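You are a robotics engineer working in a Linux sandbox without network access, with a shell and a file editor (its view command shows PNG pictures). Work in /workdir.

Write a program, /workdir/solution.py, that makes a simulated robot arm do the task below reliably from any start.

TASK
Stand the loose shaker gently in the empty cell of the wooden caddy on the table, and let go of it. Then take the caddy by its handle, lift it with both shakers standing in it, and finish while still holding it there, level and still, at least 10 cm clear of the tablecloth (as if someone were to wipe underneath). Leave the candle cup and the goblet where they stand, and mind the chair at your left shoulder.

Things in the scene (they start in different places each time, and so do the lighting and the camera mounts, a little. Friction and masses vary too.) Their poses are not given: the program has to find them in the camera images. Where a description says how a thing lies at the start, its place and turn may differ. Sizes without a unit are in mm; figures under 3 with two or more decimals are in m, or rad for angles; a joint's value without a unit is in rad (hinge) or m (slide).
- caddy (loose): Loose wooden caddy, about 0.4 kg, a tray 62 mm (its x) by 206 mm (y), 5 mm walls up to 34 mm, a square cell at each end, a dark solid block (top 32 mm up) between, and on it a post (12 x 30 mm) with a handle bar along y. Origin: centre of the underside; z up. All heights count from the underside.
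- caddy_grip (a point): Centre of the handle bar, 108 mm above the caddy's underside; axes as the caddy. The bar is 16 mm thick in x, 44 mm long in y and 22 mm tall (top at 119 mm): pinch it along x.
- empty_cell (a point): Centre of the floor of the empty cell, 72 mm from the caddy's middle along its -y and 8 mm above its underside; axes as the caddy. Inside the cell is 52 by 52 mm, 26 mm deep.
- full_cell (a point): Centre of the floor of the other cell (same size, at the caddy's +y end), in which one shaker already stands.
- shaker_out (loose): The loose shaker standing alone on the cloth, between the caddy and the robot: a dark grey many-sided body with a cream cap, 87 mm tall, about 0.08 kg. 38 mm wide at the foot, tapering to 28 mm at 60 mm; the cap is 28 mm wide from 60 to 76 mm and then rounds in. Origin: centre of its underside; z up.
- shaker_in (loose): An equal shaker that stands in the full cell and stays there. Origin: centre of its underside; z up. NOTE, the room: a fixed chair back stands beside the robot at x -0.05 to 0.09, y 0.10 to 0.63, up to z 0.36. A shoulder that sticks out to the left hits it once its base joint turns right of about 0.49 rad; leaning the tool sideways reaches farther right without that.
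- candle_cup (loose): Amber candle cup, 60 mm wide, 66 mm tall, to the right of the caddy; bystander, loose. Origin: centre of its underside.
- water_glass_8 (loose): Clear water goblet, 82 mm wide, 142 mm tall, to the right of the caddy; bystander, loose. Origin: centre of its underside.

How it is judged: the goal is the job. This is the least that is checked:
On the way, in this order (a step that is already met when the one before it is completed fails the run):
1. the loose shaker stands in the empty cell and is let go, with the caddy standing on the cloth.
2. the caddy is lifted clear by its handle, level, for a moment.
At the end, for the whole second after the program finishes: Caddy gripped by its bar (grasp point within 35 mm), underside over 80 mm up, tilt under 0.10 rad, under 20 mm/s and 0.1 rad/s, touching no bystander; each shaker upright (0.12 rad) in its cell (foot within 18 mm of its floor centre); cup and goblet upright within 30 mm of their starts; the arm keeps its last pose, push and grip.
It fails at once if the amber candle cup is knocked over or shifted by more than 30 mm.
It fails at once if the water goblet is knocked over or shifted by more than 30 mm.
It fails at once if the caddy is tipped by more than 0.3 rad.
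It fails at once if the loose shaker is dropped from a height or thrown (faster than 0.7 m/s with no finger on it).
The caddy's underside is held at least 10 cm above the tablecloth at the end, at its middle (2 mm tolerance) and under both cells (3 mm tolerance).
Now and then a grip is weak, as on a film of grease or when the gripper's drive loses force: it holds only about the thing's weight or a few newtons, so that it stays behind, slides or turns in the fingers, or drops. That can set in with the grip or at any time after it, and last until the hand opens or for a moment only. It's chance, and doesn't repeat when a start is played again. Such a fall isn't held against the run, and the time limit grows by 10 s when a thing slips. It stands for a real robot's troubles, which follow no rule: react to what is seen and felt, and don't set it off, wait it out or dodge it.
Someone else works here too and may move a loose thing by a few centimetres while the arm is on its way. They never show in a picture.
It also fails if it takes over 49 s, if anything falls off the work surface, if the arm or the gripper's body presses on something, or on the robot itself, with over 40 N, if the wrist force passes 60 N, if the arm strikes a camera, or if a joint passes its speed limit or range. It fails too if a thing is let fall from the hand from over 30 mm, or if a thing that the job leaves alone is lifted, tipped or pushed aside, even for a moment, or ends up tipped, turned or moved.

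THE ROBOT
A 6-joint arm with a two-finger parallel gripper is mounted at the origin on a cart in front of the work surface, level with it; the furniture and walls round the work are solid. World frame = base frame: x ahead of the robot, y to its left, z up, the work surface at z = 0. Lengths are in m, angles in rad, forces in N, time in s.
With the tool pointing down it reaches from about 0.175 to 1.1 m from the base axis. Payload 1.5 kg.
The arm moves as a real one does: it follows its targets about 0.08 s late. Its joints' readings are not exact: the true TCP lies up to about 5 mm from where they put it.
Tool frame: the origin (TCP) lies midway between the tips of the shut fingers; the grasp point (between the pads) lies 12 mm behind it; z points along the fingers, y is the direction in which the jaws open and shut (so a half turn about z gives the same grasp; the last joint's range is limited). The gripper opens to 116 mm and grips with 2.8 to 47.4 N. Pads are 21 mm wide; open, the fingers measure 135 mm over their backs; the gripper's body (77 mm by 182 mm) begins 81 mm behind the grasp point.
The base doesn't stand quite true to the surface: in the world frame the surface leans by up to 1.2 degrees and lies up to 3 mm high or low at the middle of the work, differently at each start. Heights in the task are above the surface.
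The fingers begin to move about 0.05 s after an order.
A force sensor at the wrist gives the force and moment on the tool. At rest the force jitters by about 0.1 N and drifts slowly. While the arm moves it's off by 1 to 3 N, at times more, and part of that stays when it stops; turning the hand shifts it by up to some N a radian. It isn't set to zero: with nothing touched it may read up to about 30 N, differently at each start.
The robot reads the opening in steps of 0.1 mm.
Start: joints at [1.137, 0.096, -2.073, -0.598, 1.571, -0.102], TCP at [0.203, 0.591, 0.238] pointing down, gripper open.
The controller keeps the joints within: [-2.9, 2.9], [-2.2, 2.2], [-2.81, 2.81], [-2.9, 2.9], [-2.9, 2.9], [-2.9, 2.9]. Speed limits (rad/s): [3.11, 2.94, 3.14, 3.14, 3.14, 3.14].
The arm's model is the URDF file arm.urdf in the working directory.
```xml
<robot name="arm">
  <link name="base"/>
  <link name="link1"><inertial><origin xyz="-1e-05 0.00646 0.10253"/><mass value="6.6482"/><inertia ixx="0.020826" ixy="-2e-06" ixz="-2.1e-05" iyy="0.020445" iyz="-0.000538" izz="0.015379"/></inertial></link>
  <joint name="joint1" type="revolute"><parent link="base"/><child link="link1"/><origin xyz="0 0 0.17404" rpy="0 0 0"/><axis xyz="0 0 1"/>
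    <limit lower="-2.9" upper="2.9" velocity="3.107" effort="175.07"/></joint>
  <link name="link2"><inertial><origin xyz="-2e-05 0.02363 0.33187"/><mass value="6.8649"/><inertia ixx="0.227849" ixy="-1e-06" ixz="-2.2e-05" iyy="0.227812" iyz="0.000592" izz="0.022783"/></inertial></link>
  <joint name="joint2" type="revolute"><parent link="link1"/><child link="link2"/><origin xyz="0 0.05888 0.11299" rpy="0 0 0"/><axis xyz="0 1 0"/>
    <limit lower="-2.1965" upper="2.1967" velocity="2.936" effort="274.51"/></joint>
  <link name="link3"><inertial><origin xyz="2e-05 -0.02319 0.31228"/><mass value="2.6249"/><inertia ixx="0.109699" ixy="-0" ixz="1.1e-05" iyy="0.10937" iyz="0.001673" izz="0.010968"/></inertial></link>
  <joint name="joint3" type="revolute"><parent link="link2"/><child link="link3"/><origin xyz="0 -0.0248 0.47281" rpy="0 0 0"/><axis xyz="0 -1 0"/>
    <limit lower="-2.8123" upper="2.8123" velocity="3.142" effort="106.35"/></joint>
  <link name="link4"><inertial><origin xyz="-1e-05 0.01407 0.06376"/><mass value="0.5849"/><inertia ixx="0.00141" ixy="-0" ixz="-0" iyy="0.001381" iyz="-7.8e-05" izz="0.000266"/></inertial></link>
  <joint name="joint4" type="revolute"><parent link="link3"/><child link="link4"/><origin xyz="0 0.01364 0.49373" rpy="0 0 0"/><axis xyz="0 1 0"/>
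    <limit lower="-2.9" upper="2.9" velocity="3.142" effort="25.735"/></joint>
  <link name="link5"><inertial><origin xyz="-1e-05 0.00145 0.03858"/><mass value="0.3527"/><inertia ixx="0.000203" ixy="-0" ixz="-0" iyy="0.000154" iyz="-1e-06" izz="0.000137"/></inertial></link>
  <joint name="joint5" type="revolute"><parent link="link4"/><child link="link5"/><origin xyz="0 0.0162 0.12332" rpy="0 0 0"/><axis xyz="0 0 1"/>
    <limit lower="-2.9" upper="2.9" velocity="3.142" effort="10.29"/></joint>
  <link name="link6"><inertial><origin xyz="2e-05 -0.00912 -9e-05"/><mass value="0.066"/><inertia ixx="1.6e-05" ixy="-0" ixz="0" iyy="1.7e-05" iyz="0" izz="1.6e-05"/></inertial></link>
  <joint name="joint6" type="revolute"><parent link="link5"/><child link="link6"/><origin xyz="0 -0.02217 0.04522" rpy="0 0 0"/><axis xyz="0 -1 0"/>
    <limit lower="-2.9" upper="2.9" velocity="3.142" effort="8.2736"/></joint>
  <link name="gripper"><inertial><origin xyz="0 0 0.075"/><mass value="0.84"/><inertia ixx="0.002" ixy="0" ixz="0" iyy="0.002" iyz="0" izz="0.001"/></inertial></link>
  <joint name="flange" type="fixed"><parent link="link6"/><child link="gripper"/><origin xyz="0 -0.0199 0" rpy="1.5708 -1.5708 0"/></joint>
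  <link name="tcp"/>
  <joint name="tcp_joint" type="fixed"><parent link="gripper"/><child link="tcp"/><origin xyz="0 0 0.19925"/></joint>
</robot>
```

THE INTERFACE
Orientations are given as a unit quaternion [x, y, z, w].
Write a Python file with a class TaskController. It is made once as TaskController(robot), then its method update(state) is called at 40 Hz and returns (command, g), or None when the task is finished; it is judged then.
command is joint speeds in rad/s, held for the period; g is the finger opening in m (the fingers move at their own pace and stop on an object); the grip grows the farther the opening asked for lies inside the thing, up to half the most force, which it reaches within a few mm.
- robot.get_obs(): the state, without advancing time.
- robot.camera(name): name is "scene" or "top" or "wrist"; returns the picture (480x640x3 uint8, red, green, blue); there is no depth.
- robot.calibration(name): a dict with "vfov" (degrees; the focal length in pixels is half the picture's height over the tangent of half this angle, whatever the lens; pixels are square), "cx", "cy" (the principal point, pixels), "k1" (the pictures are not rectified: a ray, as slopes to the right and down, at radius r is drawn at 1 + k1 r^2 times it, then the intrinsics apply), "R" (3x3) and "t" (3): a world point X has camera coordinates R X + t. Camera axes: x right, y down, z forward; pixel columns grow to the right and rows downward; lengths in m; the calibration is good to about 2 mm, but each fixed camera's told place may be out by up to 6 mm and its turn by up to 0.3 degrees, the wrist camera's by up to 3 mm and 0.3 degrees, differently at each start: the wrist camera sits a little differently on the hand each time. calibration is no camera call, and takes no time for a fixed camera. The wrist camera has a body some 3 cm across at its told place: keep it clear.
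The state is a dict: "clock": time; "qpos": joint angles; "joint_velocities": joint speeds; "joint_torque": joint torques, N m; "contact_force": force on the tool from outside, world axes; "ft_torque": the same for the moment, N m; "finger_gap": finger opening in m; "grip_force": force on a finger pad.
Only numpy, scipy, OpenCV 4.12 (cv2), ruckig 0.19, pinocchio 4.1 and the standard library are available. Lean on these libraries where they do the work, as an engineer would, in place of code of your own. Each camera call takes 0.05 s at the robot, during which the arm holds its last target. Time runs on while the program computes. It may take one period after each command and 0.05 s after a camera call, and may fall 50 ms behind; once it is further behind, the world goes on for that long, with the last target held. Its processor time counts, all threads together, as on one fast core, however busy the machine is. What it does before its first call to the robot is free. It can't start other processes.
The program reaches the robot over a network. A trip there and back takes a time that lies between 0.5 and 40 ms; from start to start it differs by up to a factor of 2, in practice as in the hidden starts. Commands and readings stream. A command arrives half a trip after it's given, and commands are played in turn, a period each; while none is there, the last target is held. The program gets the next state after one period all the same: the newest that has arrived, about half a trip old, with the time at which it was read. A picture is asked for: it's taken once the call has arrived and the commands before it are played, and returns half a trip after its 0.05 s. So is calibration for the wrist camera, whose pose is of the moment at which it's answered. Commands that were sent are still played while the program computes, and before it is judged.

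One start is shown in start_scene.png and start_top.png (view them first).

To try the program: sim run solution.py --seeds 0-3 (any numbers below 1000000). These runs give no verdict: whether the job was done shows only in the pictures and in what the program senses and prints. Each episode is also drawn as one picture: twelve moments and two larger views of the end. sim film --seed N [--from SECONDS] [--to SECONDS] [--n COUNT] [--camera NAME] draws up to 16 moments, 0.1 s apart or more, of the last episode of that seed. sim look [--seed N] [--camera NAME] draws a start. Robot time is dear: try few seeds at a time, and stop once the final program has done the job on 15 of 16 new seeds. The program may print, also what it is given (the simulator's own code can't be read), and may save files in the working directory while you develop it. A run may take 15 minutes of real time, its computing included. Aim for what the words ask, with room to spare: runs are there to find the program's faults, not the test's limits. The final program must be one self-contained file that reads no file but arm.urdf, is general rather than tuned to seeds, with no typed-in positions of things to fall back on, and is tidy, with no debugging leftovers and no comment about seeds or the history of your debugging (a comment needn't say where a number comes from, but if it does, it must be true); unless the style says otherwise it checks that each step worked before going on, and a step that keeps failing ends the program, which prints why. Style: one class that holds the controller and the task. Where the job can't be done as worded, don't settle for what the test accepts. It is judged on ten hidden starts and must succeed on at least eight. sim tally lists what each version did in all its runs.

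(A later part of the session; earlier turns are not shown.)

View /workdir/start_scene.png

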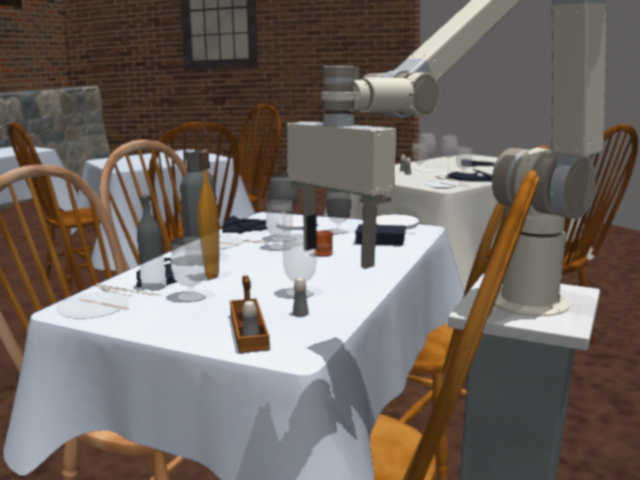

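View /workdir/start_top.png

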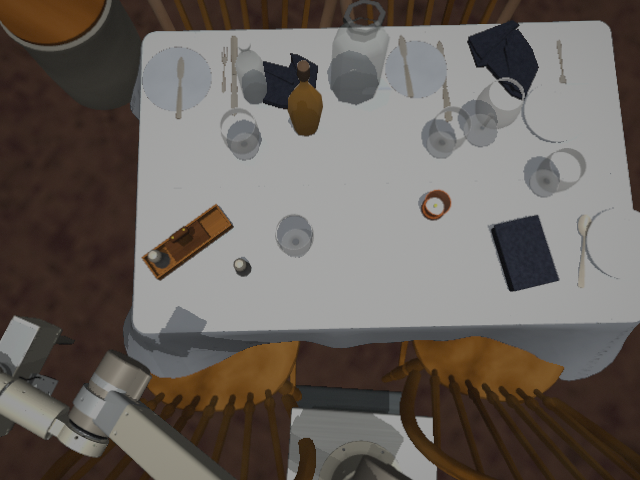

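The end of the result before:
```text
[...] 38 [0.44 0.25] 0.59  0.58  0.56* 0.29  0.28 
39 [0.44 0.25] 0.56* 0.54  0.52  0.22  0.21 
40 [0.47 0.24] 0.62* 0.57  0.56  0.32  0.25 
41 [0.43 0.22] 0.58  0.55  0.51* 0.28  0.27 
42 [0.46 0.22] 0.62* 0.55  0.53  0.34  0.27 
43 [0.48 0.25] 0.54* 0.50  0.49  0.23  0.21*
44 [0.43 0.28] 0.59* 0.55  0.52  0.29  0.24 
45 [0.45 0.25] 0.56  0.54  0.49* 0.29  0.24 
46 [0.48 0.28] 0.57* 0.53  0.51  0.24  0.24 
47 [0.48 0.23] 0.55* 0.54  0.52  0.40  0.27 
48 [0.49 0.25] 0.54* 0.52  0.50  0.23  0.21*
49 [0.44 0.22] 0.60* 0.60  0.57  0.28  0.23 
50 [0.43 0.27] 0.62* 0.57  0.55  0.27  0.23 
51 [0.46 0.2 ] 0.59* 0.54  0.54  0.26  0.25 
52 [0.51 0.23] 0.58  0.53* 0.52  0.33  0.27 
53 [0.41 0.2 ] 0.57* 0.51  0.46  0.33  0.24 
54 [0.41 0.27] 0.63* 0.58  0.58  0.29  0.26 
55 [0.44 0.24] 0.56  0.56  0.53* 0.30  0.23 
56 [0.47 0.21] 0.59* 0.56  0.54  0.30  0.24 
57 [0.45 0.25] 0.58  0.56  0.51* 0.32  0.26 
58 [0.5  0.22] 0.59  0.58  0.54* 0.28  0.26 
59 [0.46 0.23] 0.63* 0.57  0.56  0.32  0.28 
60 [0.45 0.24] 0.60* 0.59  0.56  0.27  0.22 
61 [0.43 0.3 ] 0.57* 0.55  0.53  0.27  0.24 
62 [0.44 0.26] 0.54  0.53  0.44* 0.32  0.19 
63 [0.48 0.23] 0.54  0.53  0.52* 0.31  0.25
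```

```bash
cd /workdir && wc -l solution.py && sed -n 1,420p solution.py
```

```bash
cd /workdir && sed -n 421,760p solution.py
```

```bash
cd /workdir && sed -n 761,1200p solution.py; cat dbg.py summ.py; sim tally
```

```text
1052 solution.py
"""Stand the loose shaker in the caddy's empty cell, then lift the caddy by its handle.

The top camera finds the things roughly; the wrist camera then fits their outlines just before
each grasp or placement. The chair stops the base joint from turning far to the right, so the tool
leans instead, and a search picks a lean and heading that keep the hand clear of everything.

A hand pose is [x, y, z, heading, lean] of the grasp point: the jaws stay level, and the fingers
lean away from straight down towards the heading, with the wrist camera on the upper side.
A thing's pose is [x, y, z, yaw, tilt about world x, tilt about world y] of its origin.
"""
from itertools import islice, product
from types import SimpleNamespace

import cv2
import numpy as np
import pinocchio as pin
from ruckig import ControlInterface, InputParameter, OutputParameter, Result, Ruckig
from scipy.ndimage import map_coordinates
from scipy.optimize import approx_fprime
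from scipy.spatial.transform import Rotation

PERIOD = 0.025
UP = np.array([0.0, 0.0, 1.0])
MAX_SETBACKS = 4

# Arm and gripper.
TIP = 0.012                     # grasp point to TCP
WRIST_BACK = 0.2293             # grasp point to the crossing of joint axes 5 and 6
WRIST_LINK = 0.1685             # from there to joint axis 4
WRIST_SIDE = 0.0639             # offset of that crossing to the left of the base axis
BASE_LEAST, BASE_EASY = 0.515, 0.56     # base angles: the least allowed by the chair, and ample
CLEAR_LEAST, CLEAR_EASY = 0.007, 0.028  # the same for the hand's distance to things
LEANS = np.radians(np.arange(0, 67, 3))
HEADINGS = np.radians(np.arange(-110, -9, 10))
PLACE_LEAN_MOST = 0.53
COST_EASY, REGRASP_COST = 2.5, 1.5      # of plans: what is good enough, and what a grasp more adds
JOINT_BOUNDS = np.array([[BASE_LEAST - 0.005, -2.1, -2.75, -2.3, 0.25, -2.8],
                         [2.8, 2.1, 2.75, 2.3, 2.8, 2.8]])
JOINT_SPEED = 1.6
FREE, CARRY, NEAR, LOWER, TOUCH = 0.4, 0.18, 0.11, 0.04, 0.008    # speeds of the hand, m/s
SQUEEZE, GRIP_FORCE = 0.008, 23.7       # how far inside a thing the fingers are sent, and the force then
BUMP_FORCE, TOUCH_FORCE = 14.0, 2.0

# Things.
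CAP_WIDTH, CAP_HEIGHT = 0.028, 0.074    # where the shaker is pinched
BAR_WIDTH, BAR_HEIGHT = 0.016, 0.104    # where the handle is pinched
EMPTY_CELL = np.array([0.0, -0.072, 0.008])
FULL_CELL = np.array([0.0, 0.072, 0.008])
OPEN_WIDE, OPEN_RELEASE = 0.066, 0.046
SLIDE_LIFT = 0.005              # takes the caddy's weight off the cloth
LOW_LIFT = 0.014                # of the shaker's foot on its way across the cloth
WALL_LIFT = 0.044               # of its foot above the cell's floor, to pass over the walls
FINAL_LIFT = 0.125

MATCH_LEAST, MATCH_SURE = 0.52, 0.75    # shares of an outline that must lie on edges

# The map of the work area that the top picture is resampled to.
CELL = 0.002
GRID = np.stack(np.meshgrid(np.arange(0.24, 0.96, CELL), np.arange(-0.26, 0.66, CELL), [0.0],
                            indexing="ij"), -1)[:, :, 0]


def box(half_x, half_y, bottom, top, step=1.0):
    """Points that fill a box, corners included."""
    spans = [(-half_x, half_x), (-half_y, half_y), (bottom, top)]
    return np.array(list(product(*[np.linspace(a, b, 2 + int((b - a) / step)) for a, b in spans])))


def rings(*profile, sides=12):
    """Points on level circles, each given as (radius, height)."""
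    turn = np.linspace(0, 2 * np.pi, sides, endpoint=False)
    return np.vstack([np.c_[r * np.cos(turn), r * np.sin(turn), np.full(sides, z)]
                      for r, z in profile])


def rotation(pose):
    return Rotation.from_euler("zxy", pose[3:]).as_matrix()


def locate(pose, points):
    """World coordinates of points given in a thing's frame."""
    return points @ rotation(pose).T + pose[:3]


def shifted(pose, offset):
    return np.r_[pose[:3] + offset, pose[3:]]


# Convex shapes that the cameras look for.
TRAY = box(0.031, 0.103, 0.0, 0.034)
SHAKER_BODY = rings((0.0182, 0.0), (0.0128, 0.060), sides=24)
SHAKER_CAP = rings((0.0136, 0.061), (0.014, 0.0745), (0.009, 0.0856), (0.001, 0.087), sides=24)
SHAKER_TOP = rings((0.009, 0.0856), sides=24)

# Point clouds that the hand keeps away from.
SHAKER_CLOUD = rings((0.019, 0.0), (0.017, 0.03), (0.014, 0.06), (0.014, 0.085), sides=6)
CADDY_CLOUD = np.vstack([box(0.031, 0.103, 0.034, 0.034, 0.025)[::2],
                         box(0.008, 0.022, 0.097, 0.119, 0.02), box(0.006, 0.015, 0.055, 0.076),
                         FULL_CELL + SHAKER_CLOUD * [1.3, 1.3, 1.0]])
GOBLET_CLOUD = rings((0.042, 0.0), (0.042, 0.05), (0.048, 0.085), (0.048, 0.115), (0.045, 0.145))
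CHAIR_CLOUD = box(0.0, 0.265, 0.0, 0.36, 0.09)[::2] + [0.09, 0.365, 0.0]


class TaskController:
    def __init__(self, robot):
        cv2.setNumThreads(0)
        self.robot = robot
        self.model = pin.buildModelFromUrdf("arm.urdf")
        self.data = self.model.createData()
        self.tcp = self.model.getFrameId("tcp")
        self.state = None
        self.joints = None      # commanded joint angles
        self.hand = None        # commanded hand pose
        self.opening = 0.116    # commanded finger opening
        self.trim = np.zeros(3) # added to the hand's position against drift
        self.home = None        # hand pose that leaves the top camera's view free
        self.mount = None       # the wrist camera in the hand's frame
        self.mount_error = None # correction to the wrist camera's told place, in its own axes
        self.plane = None       # the cloth: height at an origin and two tilts, with their covariance
        self.caddy = None
        self.shaker = None      # the loose shaker; None once it stands in its cell
        self.bystanders = None  # point cloud of everything else
        self.cloth = None       # map of where the caddy may stand
        self.script = self._run()

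    def update(self, state):
        self.state = state
        speeds = next(self.script, None)
        return None if speeds is None else (speeds, self.opening)

    # ---------------------------------------------------------------- the task

    def _run(self):
        """The whole job, as a generator of joint speeds. Each step returns its trouble, if any."""
        self.joints = self.state["qpos"].copy()
        self.home = self.hand = self._hand_pose(self.joints)
        self.mount = self._mount()
        setbacks = 0
        try:
            yield from self._survey()
            while True:
                last = self.shaker is None
                trouble = yield from (self._lift_caddy() if last else self._stow_shaker())
                if trouble:
                    setbacks += 1
                    self._say(trouble)
                    if setbacks > MAX_SETBACKS:
                        raise RuntimeError("too many setbacks")
                    yield from self._recover()
                elif last:
                    self._say("done: holding the caddy with both shakers")
                    return
        except RuntimeError as error:
            self._say(f"giving up: {error}")

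    def _survey(self):
        """Find everything from above, then measure the caddy and the shaker from close by."""
        for _ in range(3):
            yield from self._travel(self.home)
            if self._map_table((yield from self._look("top"))) and (yield from self._inspect()):
                error = (self.caddy[:3] - self.plane.origin) * [1, 1, 0]
                if np.linalg.norm(error) < 0.02:    # the top camera's error, not someone's push
                    self.bystanders = self.bystanders + error
                return
        raise RuntimeError("cannot find the caddy and an upright shaker")

    def _inspect(self):
        """Look at the caddy and the shaker with the wrist camera. False if either is missing."""
        self.opening = OPEN_WIDE
        yield from self._travel(self._overlook())
        view = yield from self._look()
        return self._find_caddy(view) and self._take_stock(view)

    def _take_stock(self, view):
        """Whether the shaker is seen standing, either in the cell or where it was last thought to be."""
        if self._stands_in(view, EMPTY_CELL):
            self.shaker = None
            return True
        return self.shaker is not None and self._find_shaker(view)

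    def _recover(self):
        """Find out how things stand after a step went wrong, backing off no farther than needed."""
        yield from self._release()
        view = yield from self._look()
        if (self._find_caddy(view) or self.shaker is not None) and self._take_stock(view):
            return
        yield from self._move(shifted(self.hand, 0.05 * UP), NEAR, guard=np.inf)
        if not (yield from self._inspect()):
            yield from self._survey()

    def _stow_shaker(self):
        """Do the next step towards standing the loose shaker in the empty cell."""
        goal = self._plan_caddy_slide()
        if goal is not None:
            return (yield from self._slide_caddy(goal))
        trouble = yield from self._take(lambda: self._plan_shaker(self.caddy).grasp, self._find_shaker, CAP_WIDTH)
        if trouble:
            return f"shaker: {trouble}"
        foot = self._to_hand(self._hand_pose(self.state["qpos"]), self.shaker[:3])
        stage = self._plan_shaker(self.caddy, self.hand).stage
        if stage is not None:
            self._say("moving the shaker into easy reach, to take it again with less lean")
            trouble = yield from self._slide(stage, LOW_LIFT)
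        else:
            trail = [self.hand]
            trouble = yield from self._carry_shaker(foot, trail)
            if not trouble:
                yield from self._release()
                self.shaker = None
                self._say("shaker let go in the empty cell")
                yield from self._move(self._hover(self.hand), NEAR)
                return None
            if self._between_fingers():
                yield from self._put_back(trail)
        self.shaker = np.r_[(self.hand[:3] + self._axes(self.hand) @ foot)[:2], self.shaker[2:]]
        return trouble and f"shaker: {trouble}"

    def _carry_shaker(self, foot, trail):
        """Bring the held shaker, whose foot is at `foot` in the hand, down onto the cell's floor.
        The hand poses it passes through are added to `trail`."""
        def follow(*route):
            for hand in route:
                if not (yield from self._move(hand, CARRY, hold=self._between_fingers)):
                    return False
                trail.append(hand)
            return True

        if not (yield from self._move(shifted(self.hand, LOW_LIFT * UP), NEAR, hold=self._firm)):
            return "grip failed on lifting"
        seen = self._foot_in_hand((yield from self._look()), foot)
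        if not self._firm() or (seen is not None and np.linalg.norm(seen - foot) > 0.005):
            return "sliding in the fingers"
        trail.append(self.hand)
        for _ in range(3):
            cell = locate(self.caddy, EMPTY_CELL)
            cost, place = (part[0] for part in self._plan_place(self.caddy, self.hand[4:]))
            route = self._plan_carry(self._hand_at(cell, place, foot), foot) if np.isfinite(cost) else None
            if route is None:
                return "no clear way to the cell"
            if not (yield from follow(*route)):
                return "dropped or bumped on the way"
            view = yield from self._look(held=foot)
            if not self._find_caddy(view):
                return "caddy not in sight"
            if np.linalg.norm(locate(self.caddy, EMPTY_CELL) - cell) > 0.012:
                continue
            seen = self._foot_in_hand(view, foot)
            place = self._hand_at(locate(self.caddy, EMPTY_CELL), place, foot if seen is None else seen)
            above = shifted(place, max(WALL_LIFT, self.hand[2] - place[2]) * UP)
            if not (yield from follow(np.r_[self.hand[:2], above[2:]], above)):
                return "dropped or bumped over the caddy"
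            if (yield from self._set_down(place, doubt=0.016 if seen is None else 0.007)):
                return None
            self._say("the shaker met the cell's rim: looking again")
            yield from self._move(above, NEAR, guard=np.inf)
        return "cannot be brought into the cell"

    def _put_back(self, trail):
        """Stand the held shaker back where it came from, by the way it came but a little higher."""
        for hand in [self.hand, *trail[:0:-1]] if len(trail) > 1 else []:
            if not (yield from self._move(shifted(hand, 0.008 * UP), CARRY, hold=self._between_fingers)):
                break
        if self._between_fingers():
            if np.linalg.norm(self.hand[:2] - trail[0][:2]) > 0.002 or not (yield from self._set_down(trail[0], 0.016)):
                raise RuntimeError("cannot put the shaker back")

    def _slide_caddy(self, goal):
        """Ease the caddy across the cloth to where the hand can get at its empty cell."""
        self._say("moving the caddy over, to get its cell into easy reach")
        trouble = yield from self._take(lambda: self._plan_bar(self.caddy, goal)[1], self._find_caddy, BAR_WIDTH)
        if trouble:
            return f"caddy: {trouble}"
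        start, flat = self.hand, np.array([1, 1, 0, 1, 0])
        trouble = yield from self._slide(start + (goal - self.caddy)[:5] * flat, SLIDE_LIFT)
        self.caddy = self.caddy + np.r_[(self.hand - start) * flat, 0]
        self.opening = OPEN_WIDE
        yield from self._move(self._hover(self.hand), NEAR)
        if not self._find_caddy((yield from self._look())):
            trouble = "not in sight after moving it"
        return trouble and f"caddy: {trouble}"

    def _lift_caddy(self):
        """Take the caddy by its handle and hold it up, checking that it stays put in the hand."""
        def find(view):
            return self._find_caddy(view) and self._stands_in(view, EMPTY_CELL)

        trouble = yield from self._take(lambda: self._plan_bar(self.caddy)[1], find, BAR_WIDTH)
        if trouble:
            return f"caddy: {trouble}"
        grasp, closed, looks = self.hand, self._hand_pose(self.state["qpos"]), []
        for lift in (0.015, FINAL_LIFT, FINAL_LIFT):    # a trial lift, the lift, a check for creep
            if not (yield from self._move(shifted(grasp, lift * UP), NEAR, hold=self._firm)):
                break
            seen = self._caddy_in_hand((yield from self._look()), closed)
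            if seen is None or seen.sag > 0.005 or seen.tilt > 0.05 or not self._firm():
                break
            looks.append(seen)
        if len(looks) == 3 and seen.sag - looks[1].sag < 0.001 and seen.tilt - looks[1].tilt < 0.01:
            self._say(f"caddy held {1000 * seen.height:.0f} mm up, tilted by {seen.tilt:.3f} rad")
            return None
        high = self.hand[2] - grasp[2] > 0.045
        if high:
            yield from self._move(shifted(grasp, 0.035 * UP), CARRY, guard=np.inf, hold=self._between_fingers)
        if self._between_fingers():
            seen = self._caddy_in_hand((yield from self._look()), closed)
            if seen is None:
                yield from self._set_down(grasp, doubt=0.035)
            elif seen.height > 0.003:
                yield from self._set_down(shifted(grasp, seen.sag * UP), doubt=0.005 + 0.1 * seen.tilt)
        elif high:
            yield from self._release()
            yield from self._survey()
            return "caddy: dropped"
        return "caddy: grip failed on lifting"

    # ---------------------------------------------------------------- taking and setting down

    def _take(self, plan, find, width):
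        """Close the fingers on a thing. plan() gives the grasp; find(view) locates the thing anew."""
        for _ in range(5):
            grasp = plan()
            if grasp is None:
                return "no clear grasp within reach"
            self.opening = OPEN_WIDE
            if np.linalg.norm(grasp[:3] - self.hand[:3]) > 0.025 or np.linalg.norm(grasp[:2] - self.hand[:2]) > 0.01:
                yield from self._travel(self._hover(grasp))
                if not find((yield from self._look())):
                    return "not as expected from above"
                grasp = plan()
                if grasp is None or self._distance(self._hover(grasp), self.hand) > 0.035:
                    continue
                if np.linalg.norm(self._hover(grasp)[:3] - self.hand[:3]) > 0.008:
                    yield from self._move(self._hover(grasp), CARRY)
            if not (yield from self._move(grasp, CARRY)):
                return "hand bumped on the way down"
            if not find((yield from self._look())):
                return "not between the fingers"
            final = plan()
            if final is None or np.linalg.norm(final[:3] - grasp[:3]) > 0.008:
                yield from self._move(self._hover(grasp), NEAR)
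                continue
            if np.linalg.norm(final[:3] - grasp[:3]) > 0.002:
                yield from self._move(np.r_[final[:3], grasp[3:]], NEAR)
            if (yield from self._close(width)):
                return None
            self._say(f"poor grip: {1000 * self.state['finger_gap']:.1f} mm, {self.state['grip_force']:.1f} N")
            yield from self._release()
        return "keeps moving or cannot be gripped"

    def _close(self, width):
        """Shut the fingers, slowly at the end, and say whether they firmly hold something this wide."""
        self.opening = width + 0.008
        for _ in range(40):
            if self.state["finger_gap"] < width + 0.018:
                break
            yield from self._wait(PERIOD)
        for self.opening in np.linspace(self.opening, width - SQUEEZE, 13):
            yield from self._wait(PERIOD)
        yield from self._wait(0.2)
        return self._firm() and self.state["finger_gap"] < width + 0.004

    def _firm(self):
        """Whether the fingers have the full width of their thing and their full force on it."""
        return (self.state["finger_gap"] > self.opening + SQUEEZE - 0.003
                and self.state["grip_force"] > 0.75 * GRIP_FORCE)

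    def _between_fingers(self):
        return self.state["finger_gap"] > self.opening + 0.002

    def _slide(self, end, lift):
        """Move the held thing just over the cloth, set it down and let go."""
        start = self.hand
        rise = self.plane.mean[1:] @ [end[1] - start[1], start[0] - end[0]]
        arrived = ((yield from self._move(shifted(start, lift * UP), NEAR, hold=self._firm))
                   and (yield from self._move(shifted(end, (lift + rise) * UP), CARRY, hold=self._firm)))
        if self._between_fingers():
            yield from self._set_down(shifted(self.hand, -lift * UP), doubt=0.004)
        yield from self._release()
        return None if arrived else "grip failed or hand bumped while moving it over"

    def _set_down(self, rest, doubt):
        """Lower the held thing until it is felt to stand, which is expected at the hand pose `rest`
        or as much as `doubt` higher. False if it meets something well above that."""
        def lower(height, speed, **limits):
            return self._move(np.r_[self.hand[:2], rest[2] + height, self.hand[3:]], speed, plumb=True, **limits)

        yield from self._wait(0.15)
        if self.hand[2] > rest[2] + doubt + 0.003:
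            if not (yield from lower(doubt, LOWER, guard=2 * TOUCH_FORCE)):
                return self.hand[2] < rest[2] + doubt + 0.006
            yield from self._wait(0.1)
        free = self.state["contact_force"][2]
        for _ in range(3):
            if (yield from lower(-0.008, TOUCH, guard=TOUCH_FORCE, patience=1)):
                break
            yield from self._wait(0.075)
            if self.state["contact_force"][2] - free > 0.7 * TOUCH_FORCE:
                break
        self._say(f"set down {self.state['contact_force'][2] - free:.1f} N {1000 * (self._hand_pose(self.state['qpos'])[2] - rest[2]):.1f}")
        return True

    def _release(self):
        self.opening = max(self.opening, OPEN_RELEASE)
        for _ in range(40):
            if self.state["finger_gap"] > self.opening - 0.005:
                break
            yield from self._wait(PERIOD)

    # ---------------------------------------------------------------- planning

    def _plan_caddy_slide(self):
        """A pose to move the caddy to, if that makes the shaker's way much easier; else None."""
        unavoidable = self._plan_pick(self.bystanders)[0].min()
        if not np.isfinite(unavoidable):
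            raise RuntimeError("the chair keeps the shaker out of reach")

        def hindrance(plan):
            return plan.cost - (0.0 if plan.stage is None else unavoidable + REGRASP_COST)

        stay = self._plan_shaker(self.caddy)
```

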